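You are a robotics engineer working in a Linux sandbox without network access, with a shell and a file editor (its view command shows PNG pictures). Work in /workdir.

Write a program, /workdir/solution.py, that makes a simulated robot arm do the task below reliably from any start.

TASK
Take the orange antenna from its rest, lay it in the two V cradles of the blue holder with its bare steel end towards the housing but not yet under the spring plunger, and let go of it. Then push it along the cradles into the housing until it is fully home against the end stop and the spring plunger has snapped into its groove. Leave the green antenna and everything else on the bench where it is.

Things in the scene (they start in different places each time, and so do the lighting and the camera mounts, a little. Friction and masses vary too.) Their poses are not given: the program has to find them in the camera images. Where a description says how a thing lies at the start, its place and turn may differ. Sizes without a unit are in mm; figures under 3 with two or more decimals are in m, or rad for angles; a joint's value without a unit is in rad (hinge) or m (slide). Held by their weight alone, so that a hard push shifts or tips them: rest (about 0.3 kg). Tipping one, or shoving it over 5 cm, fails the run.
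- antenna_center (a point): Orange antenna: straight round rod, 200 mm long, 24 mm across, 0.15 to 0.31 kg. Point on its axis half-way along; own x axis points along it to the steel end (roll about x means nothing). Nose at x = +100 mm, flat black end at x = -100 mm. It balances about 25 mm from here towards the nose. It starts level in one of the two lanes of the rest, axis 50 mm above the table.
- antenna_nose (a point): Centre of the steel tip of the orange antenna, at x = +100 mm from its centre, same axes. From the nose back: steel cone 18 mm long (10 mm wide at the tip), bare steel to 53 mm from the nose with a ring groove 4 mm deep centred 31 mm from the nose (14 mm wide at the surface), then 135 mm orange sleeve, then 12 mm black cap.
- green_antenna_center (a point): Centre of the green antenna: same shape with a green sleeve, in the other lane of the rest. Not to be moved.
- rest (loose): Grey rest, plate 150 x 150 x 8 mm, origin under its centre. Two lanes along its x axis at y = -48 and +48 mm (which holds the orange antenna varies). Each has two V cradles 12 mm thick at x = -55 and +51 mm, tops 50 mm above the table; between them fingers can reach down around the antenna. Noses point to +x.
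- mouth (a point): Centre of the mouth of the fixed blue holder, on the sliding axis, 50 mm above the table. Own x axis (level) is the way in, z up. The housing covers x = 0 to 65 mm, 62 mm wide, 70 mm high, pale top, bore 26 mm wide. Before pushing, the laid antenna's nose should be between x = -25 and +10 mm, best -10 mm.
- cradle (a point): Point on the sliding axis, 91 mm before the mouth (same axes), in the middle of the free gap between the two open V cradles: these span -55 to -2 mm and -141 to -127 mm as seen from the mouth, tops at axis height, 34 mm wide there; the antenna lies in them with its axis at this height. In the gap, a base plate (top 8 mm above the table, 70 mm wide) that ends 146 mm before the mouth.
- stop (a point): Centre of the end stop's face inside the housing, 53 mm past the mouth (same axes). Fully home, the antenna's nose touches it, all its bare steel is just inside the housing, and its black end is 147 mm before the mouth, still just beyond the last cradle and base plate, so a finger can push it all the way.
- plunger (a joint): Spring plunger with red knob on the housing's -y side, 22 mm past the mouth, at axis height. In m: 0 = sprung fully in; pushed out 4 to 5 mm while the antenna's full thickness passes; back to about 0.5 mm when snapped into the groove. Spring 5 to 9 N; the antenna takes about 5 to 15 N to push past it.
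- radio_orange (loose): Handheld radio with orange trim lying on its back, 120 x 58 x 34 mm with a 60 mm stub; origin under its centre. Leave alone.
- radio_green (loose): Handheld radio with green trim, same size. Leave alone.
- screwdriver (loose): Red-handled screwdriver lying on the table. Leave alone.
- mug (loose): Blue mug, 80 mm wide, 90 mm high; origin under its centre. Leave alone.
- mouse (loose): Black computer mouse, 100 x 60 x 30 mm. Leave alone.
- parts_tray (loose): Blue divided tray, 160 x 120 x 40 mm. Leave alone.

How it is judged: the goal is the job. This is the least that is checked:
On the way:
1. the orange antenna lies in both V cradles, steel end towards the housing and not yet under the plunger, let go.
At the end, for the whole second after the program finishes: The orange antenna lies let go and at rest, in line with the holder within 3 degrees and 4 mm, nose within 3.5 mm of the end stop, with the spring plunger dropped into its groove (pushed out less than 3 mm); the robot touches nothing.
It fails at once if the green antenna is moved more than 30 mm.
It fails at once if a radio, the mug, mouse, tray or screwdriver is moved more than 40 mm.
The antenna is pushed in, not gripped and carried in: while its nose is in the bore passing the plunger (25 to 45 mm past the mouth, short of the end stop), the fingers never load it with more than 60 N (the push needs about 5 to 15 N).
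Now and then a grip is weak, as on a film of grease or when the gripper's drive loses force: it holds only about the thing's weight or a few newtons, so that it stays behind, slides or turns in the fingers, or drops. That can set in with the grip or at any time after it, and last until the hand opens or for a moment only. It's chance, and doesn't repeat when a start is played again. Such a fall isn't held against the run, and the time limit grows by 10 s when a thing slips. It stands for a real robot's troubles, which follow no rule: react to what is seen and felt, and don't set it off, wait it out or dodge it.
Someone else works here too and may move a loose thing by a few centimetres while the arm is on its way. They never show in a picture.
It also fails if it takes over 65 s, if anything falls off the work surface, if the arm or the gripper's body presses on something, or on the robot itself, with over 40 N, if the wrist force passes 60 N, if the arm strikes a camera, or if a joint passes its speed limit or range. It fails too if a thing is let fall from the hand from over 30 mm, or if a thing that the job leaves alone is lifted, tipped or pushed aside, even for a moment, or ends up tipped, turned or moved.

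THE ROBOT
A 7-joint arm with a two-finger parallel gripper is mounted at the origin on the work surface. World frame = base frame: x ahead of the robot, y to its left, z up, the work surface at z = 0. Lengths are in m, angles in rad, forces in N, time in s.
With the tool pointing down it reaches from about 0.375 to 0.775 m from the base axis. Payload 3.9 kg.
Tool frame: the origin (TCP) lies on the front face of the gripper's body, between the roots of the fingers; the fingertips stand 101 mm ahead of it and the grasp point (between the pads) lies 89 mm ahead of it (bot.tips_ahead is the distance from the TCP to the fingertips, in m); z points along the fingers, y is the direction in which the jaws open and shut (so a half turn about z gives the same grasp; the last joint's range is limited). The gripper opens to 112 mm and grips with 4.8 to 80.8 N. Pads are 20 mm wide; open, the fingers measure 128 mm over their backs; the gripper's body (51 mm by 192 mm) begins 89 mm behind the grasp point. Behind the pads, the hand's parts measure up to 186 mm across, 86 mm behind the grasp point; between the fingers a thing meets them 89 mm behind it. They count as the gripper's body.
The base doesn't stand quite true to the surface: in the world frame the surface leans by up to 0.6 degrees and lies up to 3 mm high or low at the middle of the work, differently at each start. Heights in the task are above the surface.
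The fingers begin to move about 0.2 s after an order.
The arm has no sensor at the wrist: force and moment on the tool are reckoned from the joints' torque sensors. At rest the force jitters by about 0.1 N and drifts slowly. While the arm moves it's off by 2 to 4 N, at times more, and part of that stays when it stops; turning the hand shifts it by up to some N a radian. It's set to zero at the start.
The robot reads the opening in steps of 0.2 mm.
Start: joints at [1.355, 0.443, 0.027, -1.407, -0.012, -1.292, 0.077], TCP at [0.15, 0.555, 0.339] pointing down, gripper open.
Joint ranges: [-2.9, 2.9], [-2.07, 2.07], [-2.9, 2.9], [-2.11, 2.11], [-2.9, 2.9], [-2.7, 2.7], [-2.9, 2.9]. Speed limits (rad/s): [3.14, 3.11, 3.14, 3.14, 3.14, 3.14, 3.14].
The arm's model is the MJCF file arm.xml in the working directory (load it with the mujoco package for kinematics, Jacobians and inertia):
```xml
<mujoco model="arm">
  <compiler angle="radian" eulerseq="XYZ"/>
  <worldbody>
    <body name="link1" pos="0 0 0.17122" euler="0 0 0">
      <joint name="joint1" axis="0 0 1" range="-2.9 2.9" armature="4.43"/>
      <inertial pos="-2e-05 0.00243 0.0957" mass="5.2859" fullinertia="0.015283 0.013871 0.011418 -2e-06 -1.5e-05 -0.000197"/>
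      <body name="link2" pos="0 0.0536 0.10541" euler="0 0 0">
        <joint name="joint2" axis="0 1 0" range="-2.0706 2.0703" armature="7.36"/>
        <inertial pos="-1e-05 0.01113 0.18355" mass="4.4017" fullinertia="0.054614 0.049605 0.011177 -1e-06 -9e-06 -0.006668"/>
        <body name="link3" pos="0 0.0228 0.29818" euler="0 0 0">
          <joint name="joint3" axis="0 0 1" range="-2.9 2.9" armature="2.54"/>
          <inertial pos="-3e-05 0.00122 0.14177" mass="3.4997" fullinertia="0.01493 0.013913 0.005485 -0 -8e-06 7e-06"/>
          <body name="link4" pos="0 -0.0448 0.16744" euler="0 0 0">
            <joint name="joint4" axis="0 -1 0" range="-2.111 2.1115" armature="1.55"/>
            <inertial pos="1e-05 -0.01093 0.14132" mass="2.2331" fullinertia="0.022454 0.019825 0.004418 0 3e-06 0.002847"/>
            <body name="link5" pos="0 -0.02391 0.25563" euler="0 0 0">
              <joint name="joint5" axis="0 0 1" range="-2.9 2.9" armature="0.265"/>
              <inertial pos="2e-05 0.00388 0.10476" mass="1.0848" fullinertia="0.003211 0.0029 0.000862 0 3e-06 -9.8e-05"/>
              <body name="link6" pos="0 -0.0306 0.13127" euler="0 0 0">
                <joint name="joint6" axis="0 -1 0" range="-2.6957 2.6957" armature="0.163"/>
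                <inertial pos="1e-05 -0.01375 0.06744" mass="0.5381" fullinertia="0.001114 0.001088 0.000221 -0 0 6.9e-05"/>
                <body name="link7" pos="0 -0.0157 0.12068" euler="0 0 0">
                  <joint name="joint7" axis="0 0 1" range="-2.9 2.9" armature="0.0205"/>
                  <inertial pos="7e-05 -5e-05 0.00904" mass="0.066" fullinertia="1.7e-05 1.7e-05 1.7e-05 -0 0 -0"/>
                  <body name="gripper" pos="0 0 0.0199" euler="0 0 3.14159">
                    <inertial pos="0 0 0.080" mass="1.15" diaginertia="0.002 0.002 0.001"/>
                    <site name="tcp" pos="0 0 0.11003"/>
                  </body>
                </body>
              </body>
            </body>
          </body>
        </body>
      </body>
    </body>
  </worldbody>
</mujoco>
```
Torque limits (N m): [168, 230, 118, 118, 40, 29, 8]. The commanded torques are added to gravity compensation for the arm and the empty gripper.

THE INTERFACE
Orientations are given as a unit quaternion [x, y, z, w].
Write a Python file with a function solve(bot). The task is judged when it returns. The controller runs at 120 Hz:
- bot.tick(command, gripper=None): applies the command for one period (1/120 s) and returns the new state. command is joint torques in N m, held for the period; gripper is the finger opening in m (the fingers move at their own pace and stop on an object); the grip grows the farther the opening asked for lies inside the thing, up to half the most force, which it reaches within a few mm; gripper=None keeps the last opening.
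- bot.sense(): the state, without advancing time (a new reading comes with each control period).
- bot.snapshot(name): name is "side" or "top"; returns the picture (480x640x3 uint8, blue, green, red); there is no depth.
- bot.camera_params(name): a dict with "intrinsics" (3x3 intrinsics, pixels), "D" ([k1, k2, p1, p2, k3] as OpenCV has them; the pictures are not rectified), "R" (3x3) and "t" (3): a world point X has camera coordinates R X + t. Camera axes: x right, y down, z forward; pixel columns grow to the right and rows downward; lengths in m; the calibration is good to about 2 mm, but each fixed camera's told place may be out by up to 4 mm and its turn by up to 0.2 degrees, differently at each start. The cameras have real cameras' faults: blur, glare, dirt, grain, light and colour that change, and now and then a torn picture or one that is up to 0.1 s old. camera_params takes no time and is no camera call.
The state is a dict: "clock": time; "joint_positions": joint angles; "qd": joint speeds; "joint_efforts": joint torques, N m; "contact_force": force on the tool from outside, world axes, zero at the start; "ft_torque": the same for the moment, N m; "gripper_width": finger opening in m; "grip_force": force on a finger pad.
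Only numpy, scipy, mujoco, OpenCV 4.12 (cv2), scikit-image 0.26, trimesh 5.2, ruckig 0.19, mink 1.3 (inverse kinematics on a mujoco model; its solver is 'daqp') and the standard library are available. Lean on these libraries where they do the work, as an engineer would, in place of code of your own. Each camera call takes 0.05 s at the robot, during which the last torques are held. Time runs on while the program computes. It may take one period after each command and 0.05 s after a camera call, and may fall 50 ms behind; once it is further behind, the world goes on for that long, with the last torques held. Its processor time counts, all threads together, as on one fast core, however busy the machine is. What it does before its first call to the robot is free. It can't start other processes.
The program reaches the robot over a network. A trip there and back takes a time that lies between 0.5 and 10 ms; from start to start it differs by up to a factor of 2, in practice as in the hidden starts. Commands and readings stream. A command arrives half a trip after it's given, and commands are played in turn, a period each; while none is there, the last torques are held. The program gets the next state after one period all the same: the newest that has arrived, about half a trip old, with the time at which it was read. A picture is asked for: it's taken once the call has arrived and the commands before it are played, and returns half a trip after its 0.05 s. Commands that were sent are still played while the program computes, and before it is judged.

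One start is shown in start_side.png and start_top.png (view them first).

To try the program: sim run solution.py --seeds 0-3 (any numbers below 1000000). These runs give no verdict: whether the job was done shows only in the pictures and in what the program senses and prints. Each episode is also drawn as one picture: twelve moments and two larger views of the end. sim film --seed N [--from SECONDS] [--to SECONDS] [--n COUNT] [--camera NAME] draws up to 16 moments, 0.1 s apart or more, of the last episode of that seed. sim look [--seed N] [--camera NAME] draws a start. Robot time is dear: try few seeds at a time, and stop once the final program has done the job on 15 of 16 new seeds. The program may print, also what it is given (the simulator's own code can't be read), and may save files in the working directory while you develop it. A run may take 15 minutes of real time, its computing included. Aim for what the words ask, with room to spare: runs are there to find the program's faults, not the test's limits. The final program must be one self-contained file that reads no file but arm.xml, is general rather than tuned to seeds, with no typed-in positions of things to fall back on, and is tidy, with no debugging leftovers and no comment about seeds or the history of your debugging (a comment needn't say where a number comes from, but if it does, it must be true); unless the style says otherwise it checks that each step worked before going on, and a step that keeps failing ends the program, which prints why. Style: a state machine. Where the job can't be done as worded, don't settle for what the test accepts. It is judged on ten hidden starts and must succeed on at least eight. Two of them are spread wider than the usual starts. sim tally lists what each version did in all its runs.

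View /workdir/start_side.png

View /workdir/start_top.png

```bash
cd /workdir; ls -la; sim --help; sim run --help; sim look --help; sim film --help; nproc; python -V
```

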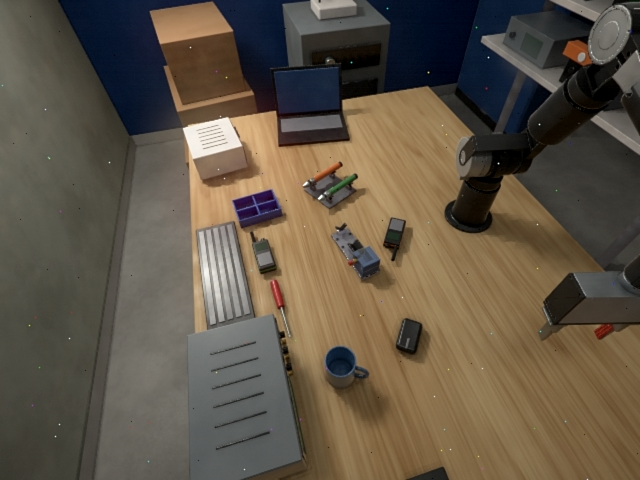

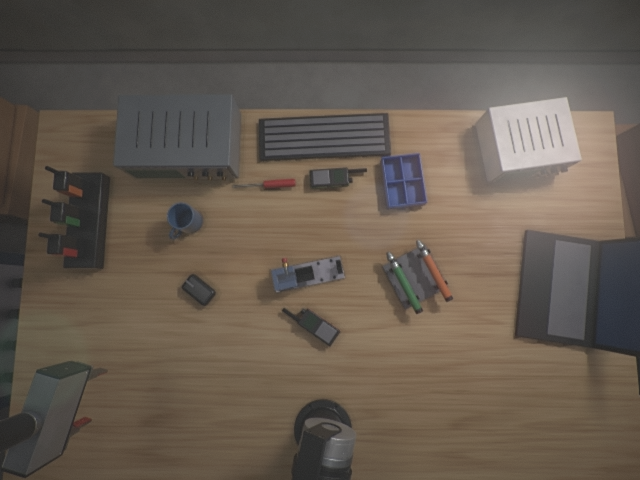

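```text
total 732
drwxr-xr-x  3 agent agent   4096 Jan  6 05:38 .
drwxr-xr-x 23 root  root    4096 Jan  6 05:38 ..
-rw-r--r--  1 agent agent   2406 Jan  1  1970 arm.xml
drwxr-xr-x  2 agent agent   4096 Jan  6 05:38 pics
-rw-r--r--  1 agent agent 386809 Jan  1  1970 start_side.png
-rw-r--r--  1 agent agent 340848 Jan  1  1970 start_top.png
usage: sim [-h] {run,look,film,tally} ...

positional arguments:
  {run,look,film,tally}

options:
  -h, --help            show this help message and exit
usage: sim run [-h] [--seeds SEEDS] [--film] program

positional arguments:
  program

options:
  -h, --help     show this help message and exit
  --seeds SEEDS
  --film
usage: sim look [-h] [--seed SEED] [--camera CAMERA]

options:
  -h, --help       show this help message and exit
  --seed SEED
  --camera CAMERA
usage: sim film [-h] [--seed SEED] [--from START] [--to STOP] [--n N]
                [--camera CAMERA]

options:
  -h, --help       show this help message and exit
  --seed SEED
  --from START
  --to STOP
  --n N
  --camera CAMERA
4
Python 3.13.15
```

```bash
cd /workdir; mkdir -p data; cat > grab.py <<'E'
import numpy as np, pickle, time, os
def solve(bot):
    d={'s':bot.sense()}
    for n in ('top','side'):
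        d[n]=bot.camera_params(n); d[n+'_im']=[]
    for i in range(5):
        for n in ('top','side'):
            d[n+'_im'].append(bot.snapshot(n))
    d['s2']=bot.tick(np.zeros(7))
    k=int(abs(d['top']['t'][0])*1e9)%1000000
    print(k,d['s'],d['s2'],d['top'],d['side'],bot.tips_ahead, [a for a in dir(bot) if a[0]!='_'])
    pickle.dump(d,open(f'data/g{k}.pkl','wb'))
E
time sim run grab.py --seeds 0-3; ls data pics; sim look --seed 5
```

```text
seed 0: ran (1.82 s)
  peaks (forces smoothed over 0.04 s; joint_speed as a share of its limit): {'wrist_N': 0.05, 'joint_speed': 0.0}
  printed:
    540840 {'clock': 0.0, 'joint_positions': array([ 1.35489158,  0.44351646,  0.02750339, -1.40801036, -0.01210056,
           -1.29161924,  0.07701761]), 'qd': array([-9.65870032e-04, -4.00300958e-04, -7.95783139e-04, -3.06947399e-05,
            4.53153722e-04,  1.47758103e-03,  1.47702013e-04]), 'joint_efforts': array([-3.36836776e-02, -3.30257329e+01, -1.52345350e+00,  1.29531065e+01,
           -7.21021432e-01, -1.92259587e-02,  1.32632598e-02]), 'contact_force': array([0., 0., 0.]), 'ft_torque': array([-0.00189183, -0.0012237 , -0.00284561]), 'grip_force': 0.0, 'gripper_width': 0.112175} {'clock': 0.5167, 'joint_positions': array([ 1.3548837 ,  0.44352191,  0.02747712, -1.40802922, -0.01211444,
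           -1.29158981,  0.07698333]), 'qd': array([ 0.0002235 ,  0.00027526,  0.00018244,  0.00085991, -0.00070255,
           -0.00074662, -0.00024255]), 'joint_efforts': array([-1.80750635e-03, -3.31748640e+01, -1.49907626e+00,  1.31120486e+01,
           -7.06109419e-01,  3.03326682e-02,  5.62132001e-03]), 'contact_force': array([ 0.04627976, -0.17401753, -0.04681375]), 'ft_torque': array([-0.02778416,  0.00457556,  0.0026132 ]), 'grip_force': 0.0, 'gripper_width': 0.112175} {'intrinsics': array([[392.82,   0.  , 321.86],
           [  0.  , 392.22, 243.25],
           [  0.  ,   0.  ,   1.  ]]), 'D': array([-0.05363,  0.0599 ,  0.00045,  0.00134, -0.0205 ]), 'R': array([[-0.00590777, -0.99997652, -0.00347308],
           [-0.99131092,  0.00631291, -0.13138797],
           [ 0.13140681,  0.0026667 , -0.99132494]]), 't': array([-0.00754084,  0.54668379,  1.13211362])} {'intrinsics': array([[348.29333333,   0.        , 329.14      ],
           [  0.        , 348.29333333, 239.02666667],
           [  0.        ,   0.        ,   1.        ]]), 'D': array([0., 0., 0., 0., 0.]), 'R': array([[-0.96961641,  0.24414901,  0.01533872],
           [ 0.17380797,  0.7316728 , -0.65912495],
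           [-0.17214763, -0.63643238, -0.751877  ]]), 't': array([ 0.53014806, -0.0456554 ,  1.27467826])} 0.1008 ['PlanningError', 'camera_params', 'sense', 'snapshot', 'tick', 'tips_ahead']
seed 1: ran (1.82 s)
  peaks (forces smoothed over 0.04 s; joint_speed as a share of its limit): {'wrist_N': 0.05, 'joint_speed': 0.0}
  printed:
    137825 {'clock': 0.0, 'joint_positions': array([ 1.35491218,  0.44352123,  0.02749174, -1.40802235, -0.01209472,
           -1.2915944 ,  0.0769954 ]), 'qd': array([-8.25558983e-04, -4.39806370e-05,  1.03471090e-03,  7.99321426e-04,
            5.73590408e-04,  7.50573492e-04,  4.22315149e-04]), 'joint_efforts': array([-2.94897596e-01, -3.27403237e+01, -1.58984434e+00,  1.30174859e+01,
           -7.28674666e-01,  8.02064324e-03,  1.29966156e-02]), 'contact_force': array([0., 0., 0.]), 'ft_torque': array([ 0.00280807, -0.00642474,  0.00190083]), 'grip_force': 0.0, 'gripper_width': 0.112175} {'clock': 0.5167, 'joint_positions': array([ 1.35490459,  0.44352493,  0.02748558, -1.40802618, -0.01210883,
           -1.29159611,  0.07698726]), 'qd': array([-0.00041372, -0.00071721,  0.00020332,  0.00072485, -0.00028076,
            0.00023842,  0.00036937]), 'joint_efforts': array([-3.20217815e-01, -3.28752138e+01, -1.63258451e+00,  1.30546107e+01,
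           -7.24876824e-01, -1.16224210e-03,  2.11834999e-02]), 'contact_force': array([-0.09089906,  0.06330814, -0.03837032]), 'ft_torque': array([-0.00333277, -0.00185069,  0.00164984]), 'grip_force': 0.0, 'gripper_width': 0.112175} {'intrinsics': array([[392.82,   0.  , 321.86],
           [  0.  , 392.22, 243.25],
           [  0.  ,   0.  ,   1.  ]]), 'D': array([-0.05363,  0.0599 ,  0.00045,  0.00134, -0.0205 ]), 'R': array([[-2.04159853e-02, -9.99791508e-01, -3.57980275e-04],
           [-9.91145851e-01,  2.02864224e-02, -1.31218759e-01],
           [ 1.31198663e-01, -2.32414958e-03, -9.91353373e-01]]), 't': array([0.01113783, 0.543128  , 1.15461823])} {'intrinsics': array([[348.29333333,   0.        , 329.14      ],
           [  0.        , 348.29333333, 239.02666667],
           [  0.        ,   0.        ,   1.        ]]), 'D': array([0., 0., 0., 0., 0.]), 'R': array([[-0.96027129,  0.2789699 , -0.00740613],
           [ 0.21414877,  0.71960777, -0.66053385],
           [-0.17893955, -0.6358777 , -0.75075974]]), 't': array([ 0.51998648, -0.07761094,  1.29729732])} 0.1008 ['PlanningError', 'camera_params', 'sense', 'snapshot', 'tick', 'tips_ahead']
seed 2: ran (1.82 s)
  peaks (forces smoothed over 0.04 s; joint_speed as a share of its limit): {'wrist_N': 0.03, 'joint_speed': 0.0}
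  printed:
    611174 {'clock': 0.0, 'joint_positions': array([ 1.35491546,  0.44352818,  0.02749366, -1.40801124, -0.01211053,
           -1.29157931,  0.07700276]), 'qd': array([ 0.00059169,  0.0003387 ,  0.00057342, -0.00073126,  0.00045611,
            0.00026205,  0.00012372]), 'joint_efforts': array([ 2.95930570e-02, -3.30853356e+01, -1.52006563e+00,  1.29420628e+01,
           -7.12150111e-01, -2.32067448e-02, -2.30239805e-03]), 'contact_force': array([0., 0., 0.]), 'ft_torque': array([ 0.0007072 ,  0.00368953, -0.00200945]), 'grip_force': 0.0, 'gripper_width': 0.112175} {'clock': 0.525, 'joint_positions': array([ 1.35489662,  0.44350647,  0.0274925 , -1.40800754, -0.01210952,
           -1.29159528,  0.077005  ]), 'qd': array([-0.00025729, -0.00064736,  0.00065906, -0.00056167,  0.00015271,
           -0.0001481 , -0.00035143]), 'joint_efforts': array([ 8.06362686e-02, -3.32723361e+01, -1.46343696e+00,  1.30607098e+01,
           -7.16943102e-01, -9.36569135e-03, -9.98611186e-03]), 'contact_force': array([-0.00250292, -0.14090171, -0.08926268]), 'ft_torque': array([ 3.66899145e-03,  6.66485338e-05, -7.47795200e-03]), 'grip_force': 0.0, 'gripper_width': 0.112175} {'intrinsics': array([[392.82,   0.  , 321.86],
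           [  0.  , 392.22, 243.25],
           [  0.  ,   0.  ,   1.  ]]), 'D': array([-0.05363,  0.0599 ,  0.00045,  0.00134, -0.0205 ]), 'R': array([[ 0.01235982, -0.99971373,  0.0204863 ],
           [-0.99063226, -0.01502889, -0.13572715],
           [ 0.13599618, -0.01861682, -0.99053443]]), 't': array([-0.01861117,  0.54633232,  1.15503915])} {'intrinsics': array([[348.29333333,   0.        , 329.14      ],
           [  0.        , 348.29333333, 239.02666667],
           [  0.        ,   0.        ,   1.        ]]), 'D': array([0., 0., 0., 0., 0.]), 'R': array([[-0.97330189,  0.2294955 ,  0.00390546],
           [ 0.17182174,  0.73977529, -0.65054578],
           [-0.1521865 , -0.63250639, -0.759457  ]]), 't': array([ 0.54423783, -0.04509649,  1.29954844])} 0.1008 ['PlanningError', 'camera_params', 'sense', 'snapshot', 'tick', 'tips_ahead']
seed 3: ran (1.82 s)
  peaks (forces smoothed over 0.04 s; joint_speed as a share of its limit): {'wrist_N': 0.05, 'joint_speed': 0.0}
  printed:
    765739 {'clock': 0.0, 'joint_positions': array([ 1.35489499,  0.44352467,  0.02747498, -1.40801278, -0.01208632,
           -1.29159597,  0.07700635]), 'qd': array([ 9.10087194e-05,  5.28287397e-04, -1.90804712e-04, -5.07467931e-04,
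           -8.92784025e-06, -5.59904749e-04,  1.57631036e-07]), 'joint_efforts': array([ 3.22912896e-01, -3.30011411e+01, -1.37492474e+00,  1.29426226e+01,
           -6.88636869e-01, -7.75795547e-03,  1.60115835e-02]), 'contact_force': array([0., 0., 0.]), 'ft_torque': array([-0.0018689 , -0.0025981 , -0.00397295]), 'grip_force': 0.0, 'gripper_width': 0.112175} {'clock': 0.525, 'joint_positions': array([ 1.35486579,  0.44353175,  0.02747797, -1.40802199, -0.01210308,
           -1.29158839,  0.07700257]), 'qd': array([-9.82726377e-04,  6.43910185e-04, -7.54776946e-05,  2.50814551e-04,
           -5.37270093e-04,  2.23233836e-05, -1.37022781e-04]), 'joint_efforts': array([ 2.10941975e-01, -3.31035979e+01, -1.45110485e+00,  1.29950757e+01,
           -7.19067859e-01, -4.20127502e-02,  1.70466319e-02]), 'contact_force': array([-0.18547426,  0.00831285,  0.0405851 ]), 'ft_torque': array([0.00660382, 0.01348798, 0.0096288 ]), 'grip_force': 0.0, 'gripper_width': 0.112175} {'intrinsics': array([[392.82,   0.  , 321.86],
           [  0.  , 392.22, 243.25],
           [  0.  ,   0.  ,   1.  ]]), 'D': array([-0.05363,  0.0599 ,  0.00045,  0.00134, -0.0205 ]), 'R': array([[ 0.02333145, -0.99966234, -0.01143903],
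           [-0.99302133, -0.0218503 , -0.11589305],
           [ 0.11560397,  0.01406315, -0.99319583]]), 't': array([0.00476574, 0.5268137 , 1.16154551])} {'intrinsics': array([[348.29333333,   0.        , 329.14      ],
           [  0.        , 348.29333333, 239.02666667],
           [  0.        ,   0.        ,   1.        ]]), 'D': array([0., 0., 0., 0., 0.]), 'R': array([[-0.97098179,  0.239129  , -0.00341948],
           [ 0.17797836,  0.71298166, -0.67821888],
           [-0.15974377, -0.65914677, -0.734852  ]]), 't': array([ 0.51737339, -0.0335433 ,  1.27351968])} 0.1008 ['PlanningError', 'camera_params', 'sense', 'snapshot', 'tick', 'tips_ahead']
seed 0 drawn, picture: /workdir/pics/film_4_0.png
seed 1 drawn, picture: /workdir/pics/film_4_1.png
seed 2 drawn, picture: /workdir/pics/film_4_2.png
seed 3 drawn, picture: /workdir/pics/film_4_3.png
4 run
data:
g137825.pkl
g540840.pkl
g611174.pkl
g765739.pkl

pics:
film_4_0.png
film_4_1.png
film_4_2.png
film_4_3.png
picture: /workdir/pics/look_1.png

real	0m12.175s
user	0m0.037s
sys	0m0.016s
```

```bash
cd /workdir; cat > v.py <<'E'
import numpy as np,pickle,cv2
ks=[540840,137825,611174,765739]
rows=[]
for k in ks:
    d=pickle.load(open(f'data/g{k}.pkl','rb'))
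    r=[]
    for n,(x,y) in (('top',(220,190)),('side',(220,140))):
        m=np.median(d[n+'_im'],0).astype(np.uint8)
        r.append(cv2.resize(m[y:y+160,x:x+250],None,fx=4,fy=4,interpolation=cv2.INTER_CUBIC))
    rows.append(np.hstack(r))
cv2.imwrite('pics/a.png',np.vstack(rows[:2]));cv2.imwrite('pics/b.png',np.vstack(rows[2:]))
E
python v.py
```

View /workdir/pics/a.png

View /workdir/pics/b.png

View /workdir/pics/film_4_1.png

View /workdir/pics/look_1.png

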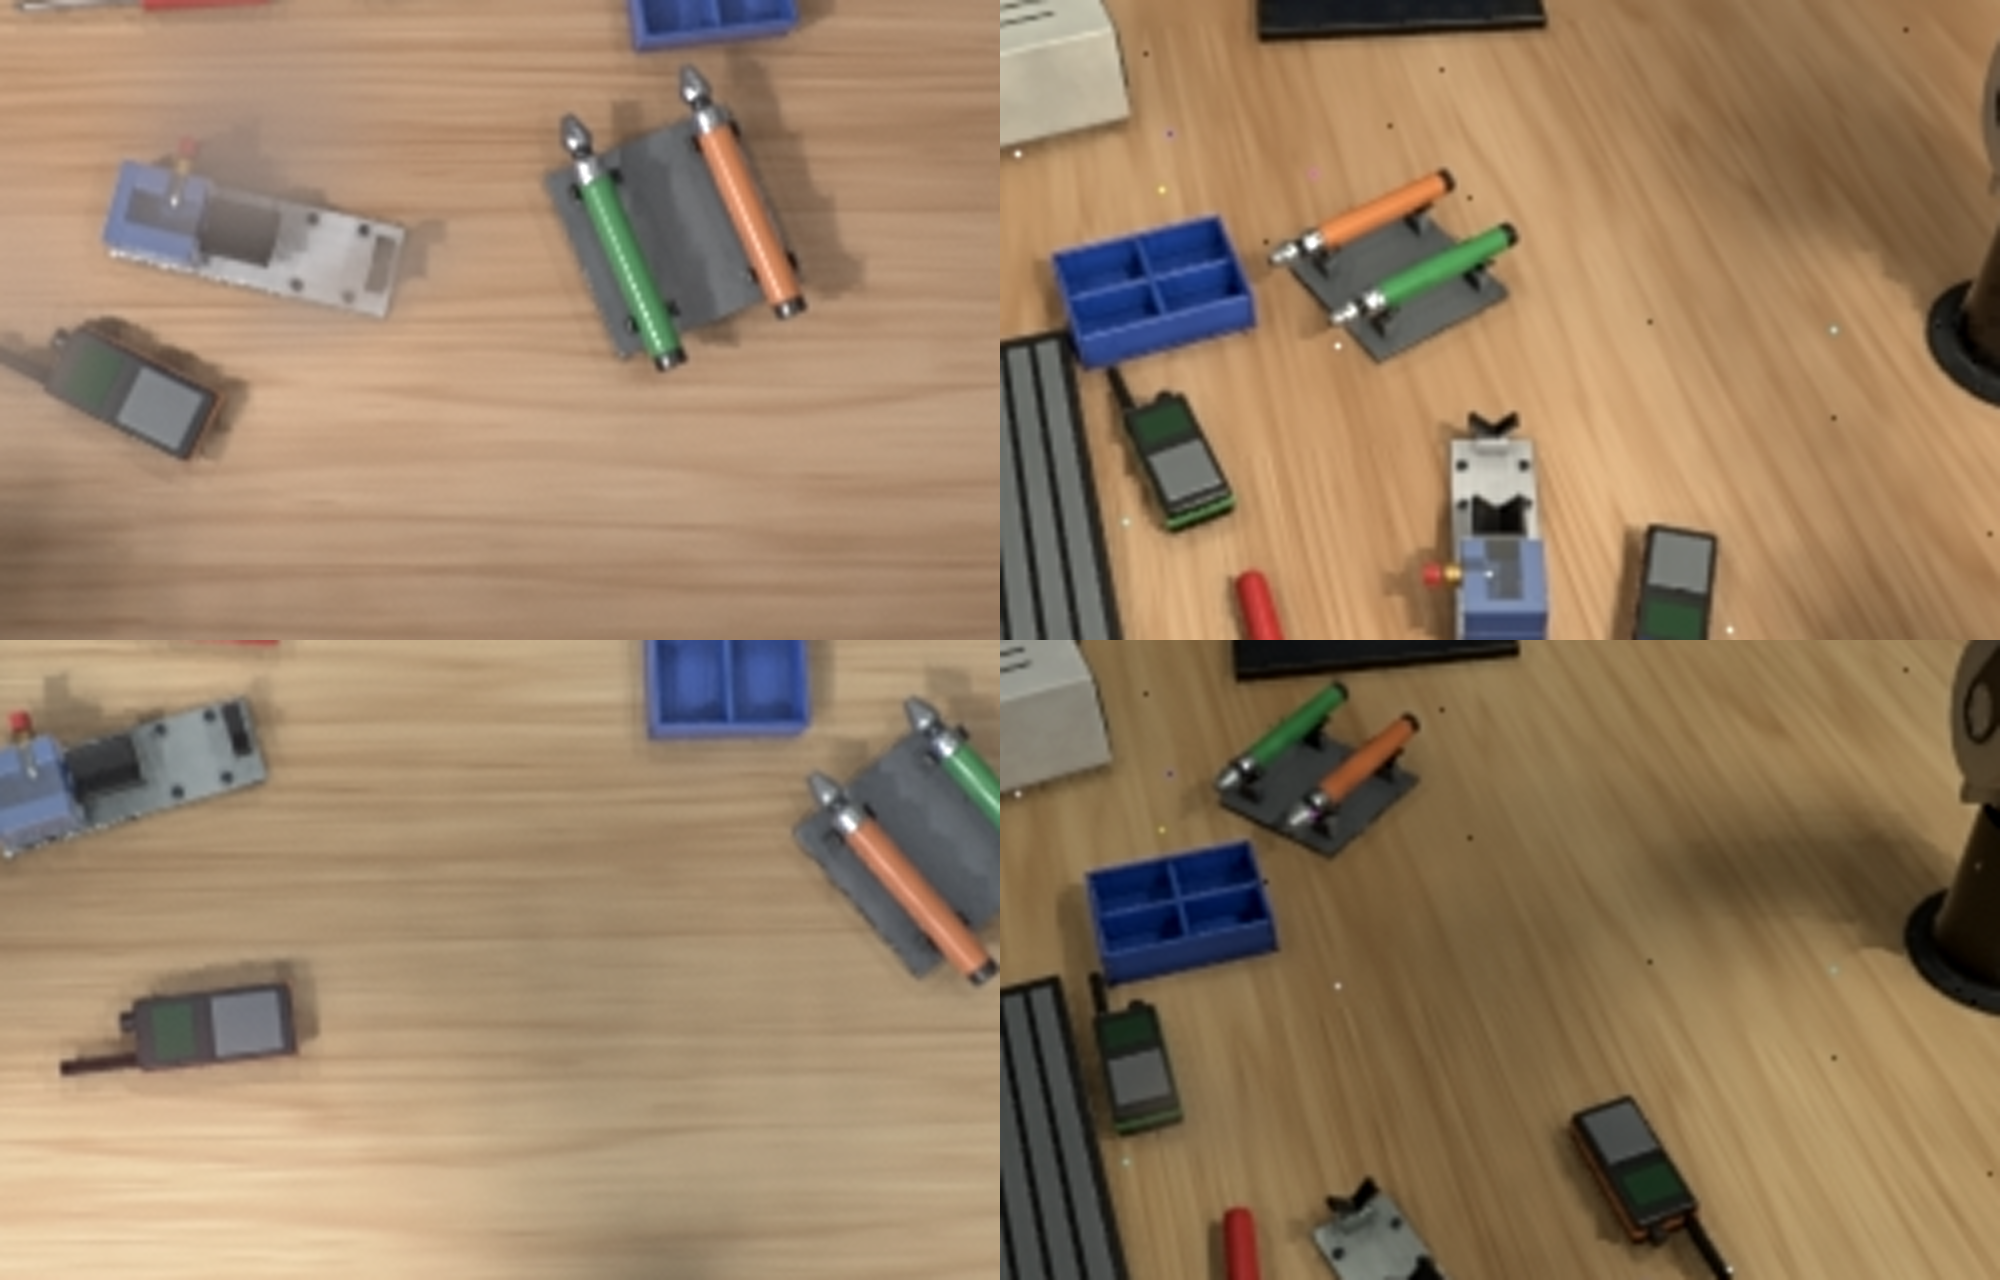

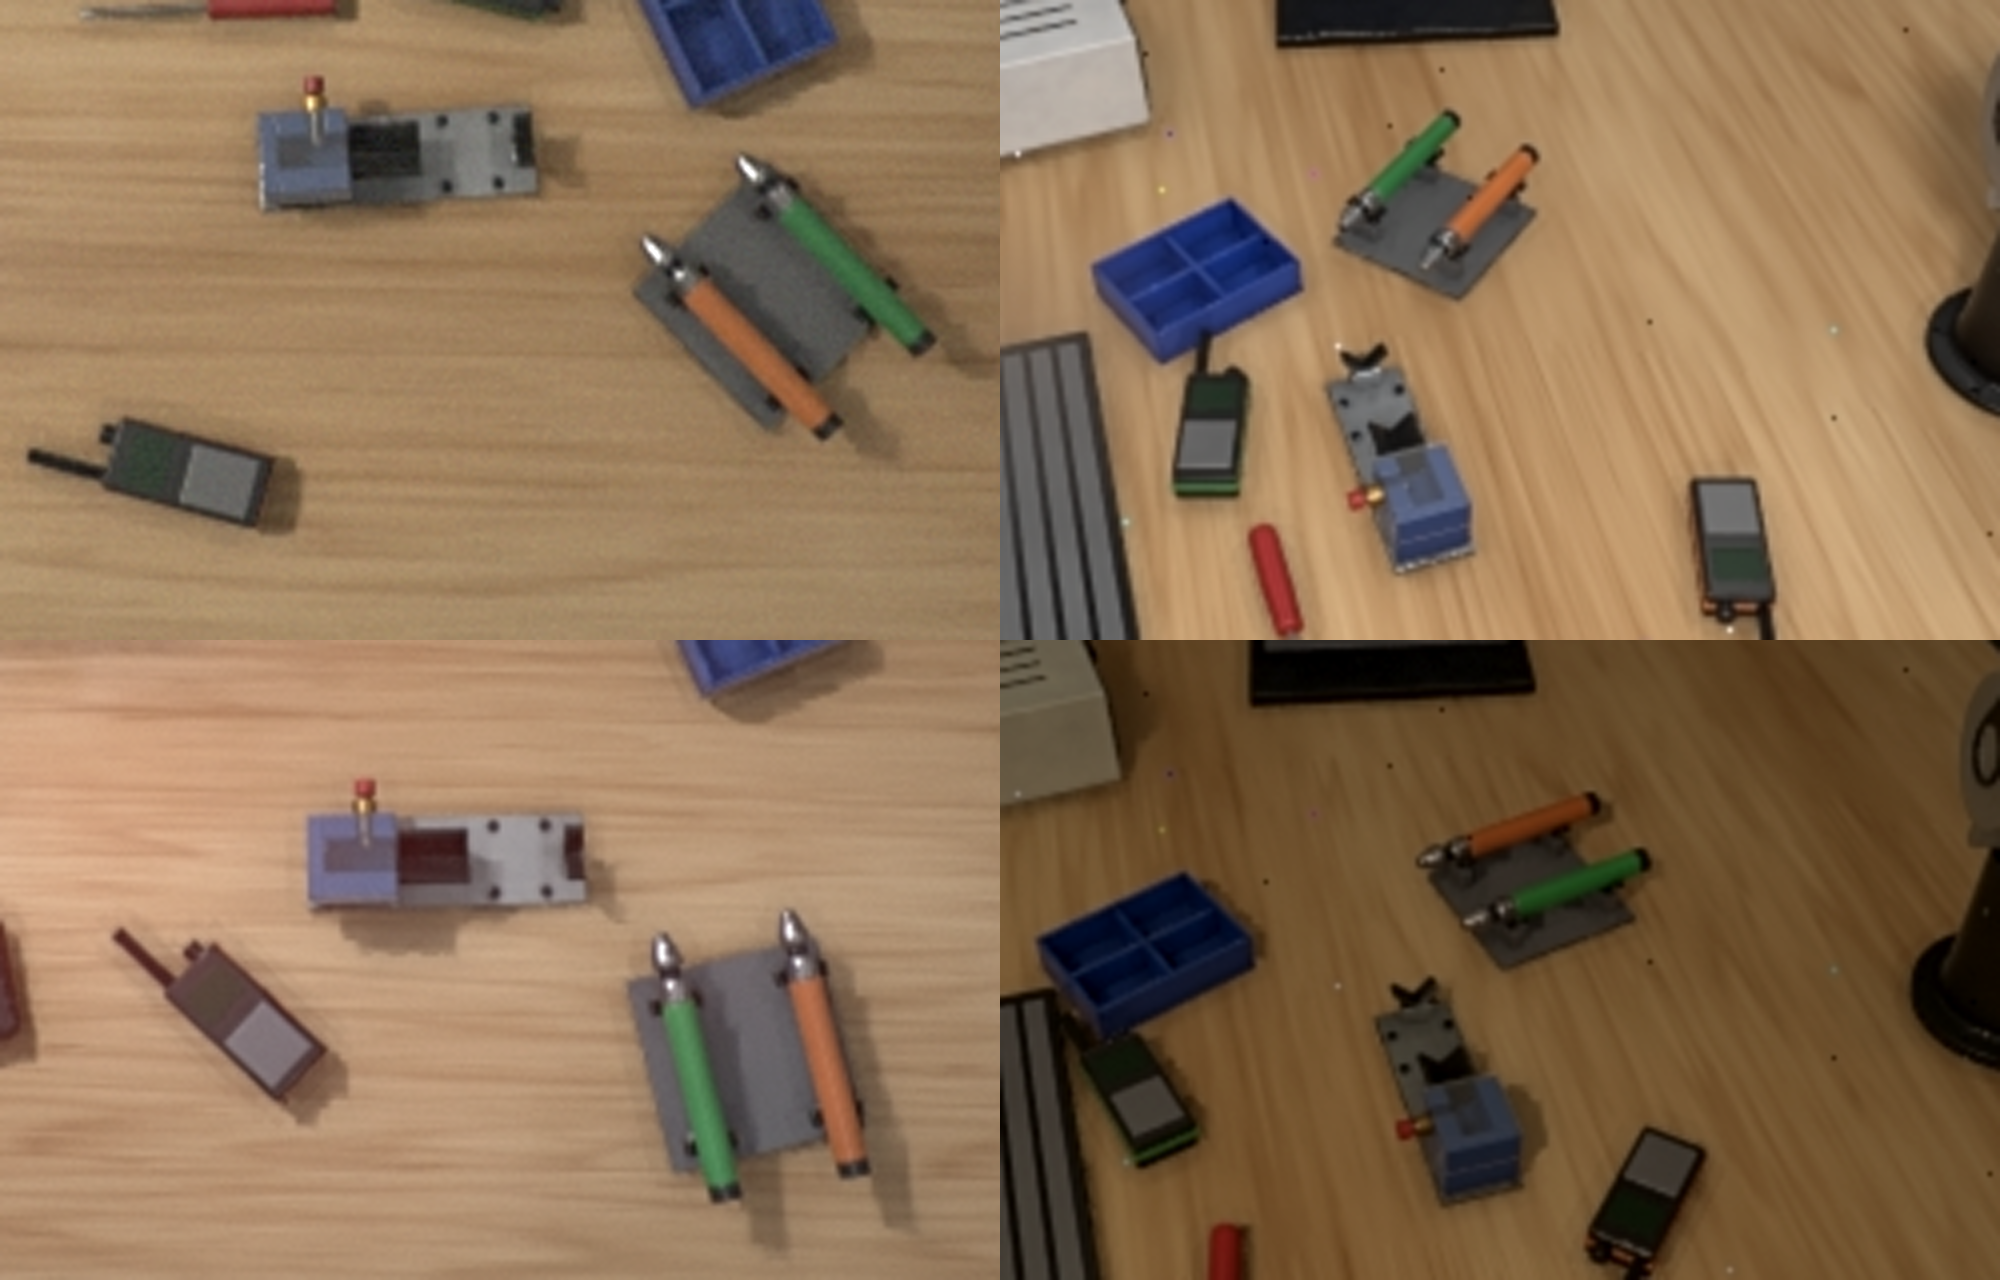

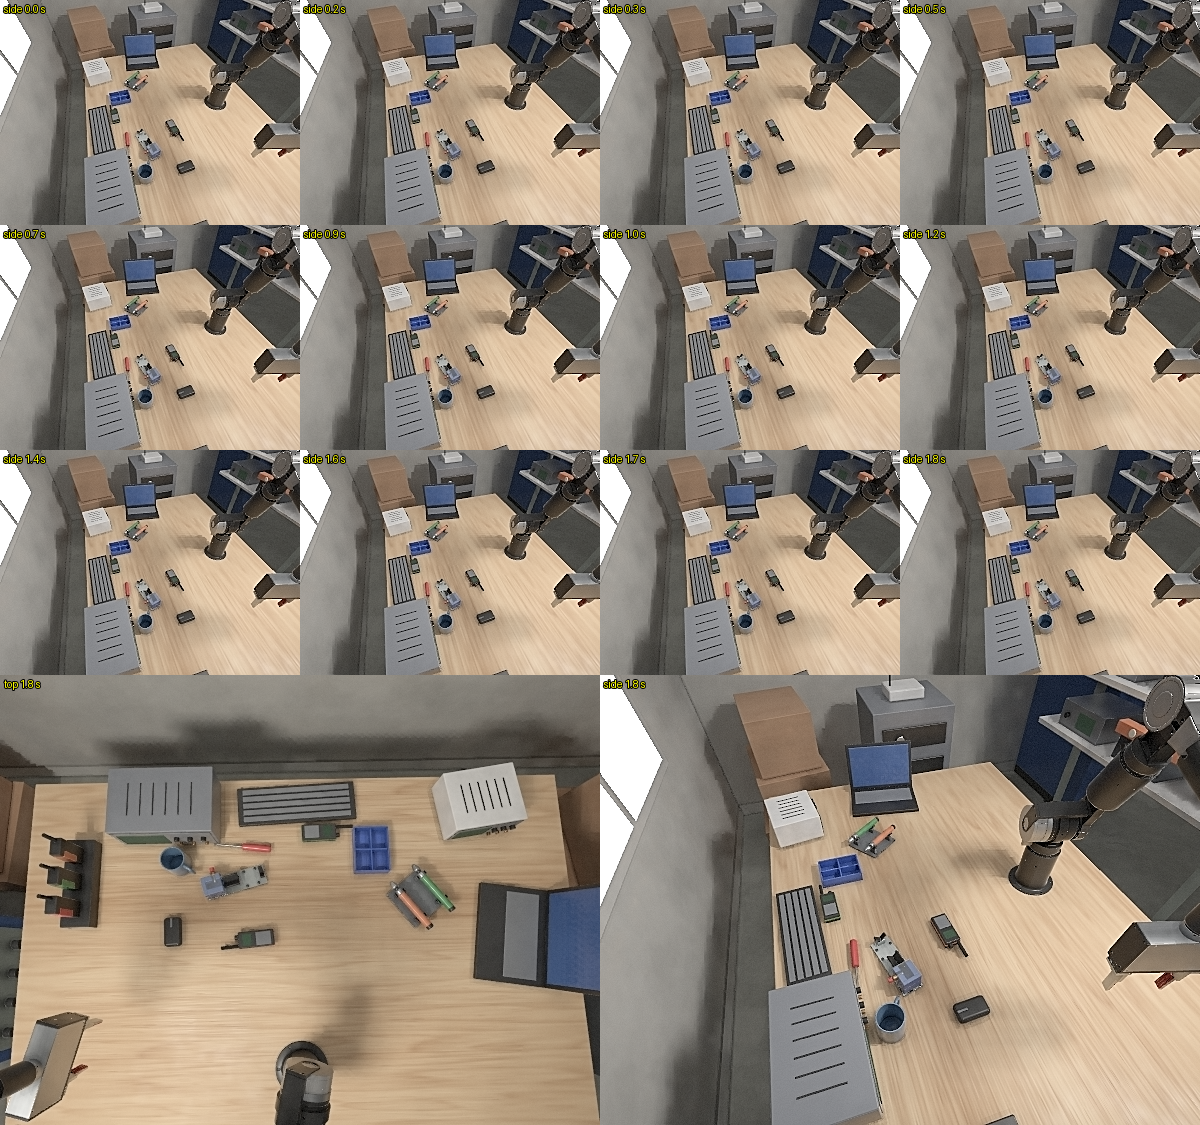

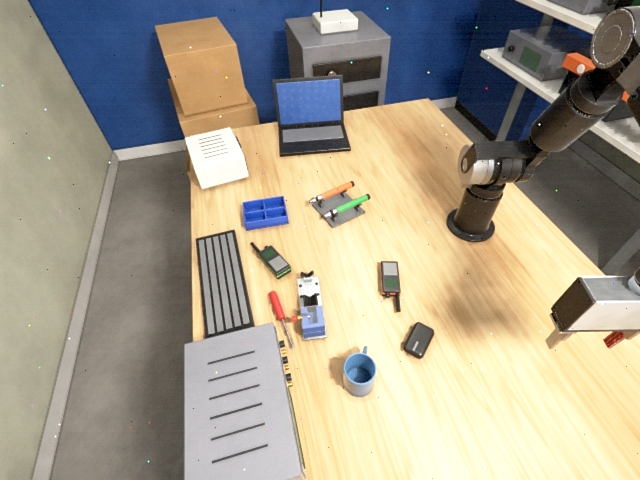

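```bash
cd /workdir; sed -i 's/    print(k,.*/    print("KEY",k)/; s/range(5)/range(3)/' grab.py; sim run grab.py --seeds 4-23 | grep -E "KEY" | awk '{print $2}' > keys.txt
i=0; for k in 540840 137825 611174 765739 $(cat keys.txt); do mv data/g$k.pkl data/s$i.pkl; i=$((i+1)); done; ls data | wc -l
cat > v.py <<'E'
import numpy as np,pickle,cv2
def rect(d,n,z):
    c=d[n];m=np.median(d[n+'_im'],0).astype(np.uint8)
    X,Y=np.meshgrid(np.arange(.85,.25,-.0025),np.arange(.5,-.6,-.0025),indexing='ij')
    P=np.stack([X,Y,X*0+z],-1).reshape(-1,3)
    uv=cv2.projectPoints(P,cv2.Rodrigues(c['R'])[0],c['t'],c['intrinsics'],c['D'])[0].reshape(*X.shape,2).astype('f')
    return cv2.remap(m,uv,None,cv2.INTER_CUBIC)
L=[rect(pickle.load(open(f'data/s{i}.pkl','rb')),'top',.05) for i in range(24)]
cv2.imwrite('pics/a.png',np.vstack([np.hstack(L[i:i+4]) for i in range(0,24,4)]))
E
python v.py
```

View /workdir/pics/a.png

```text
24
```

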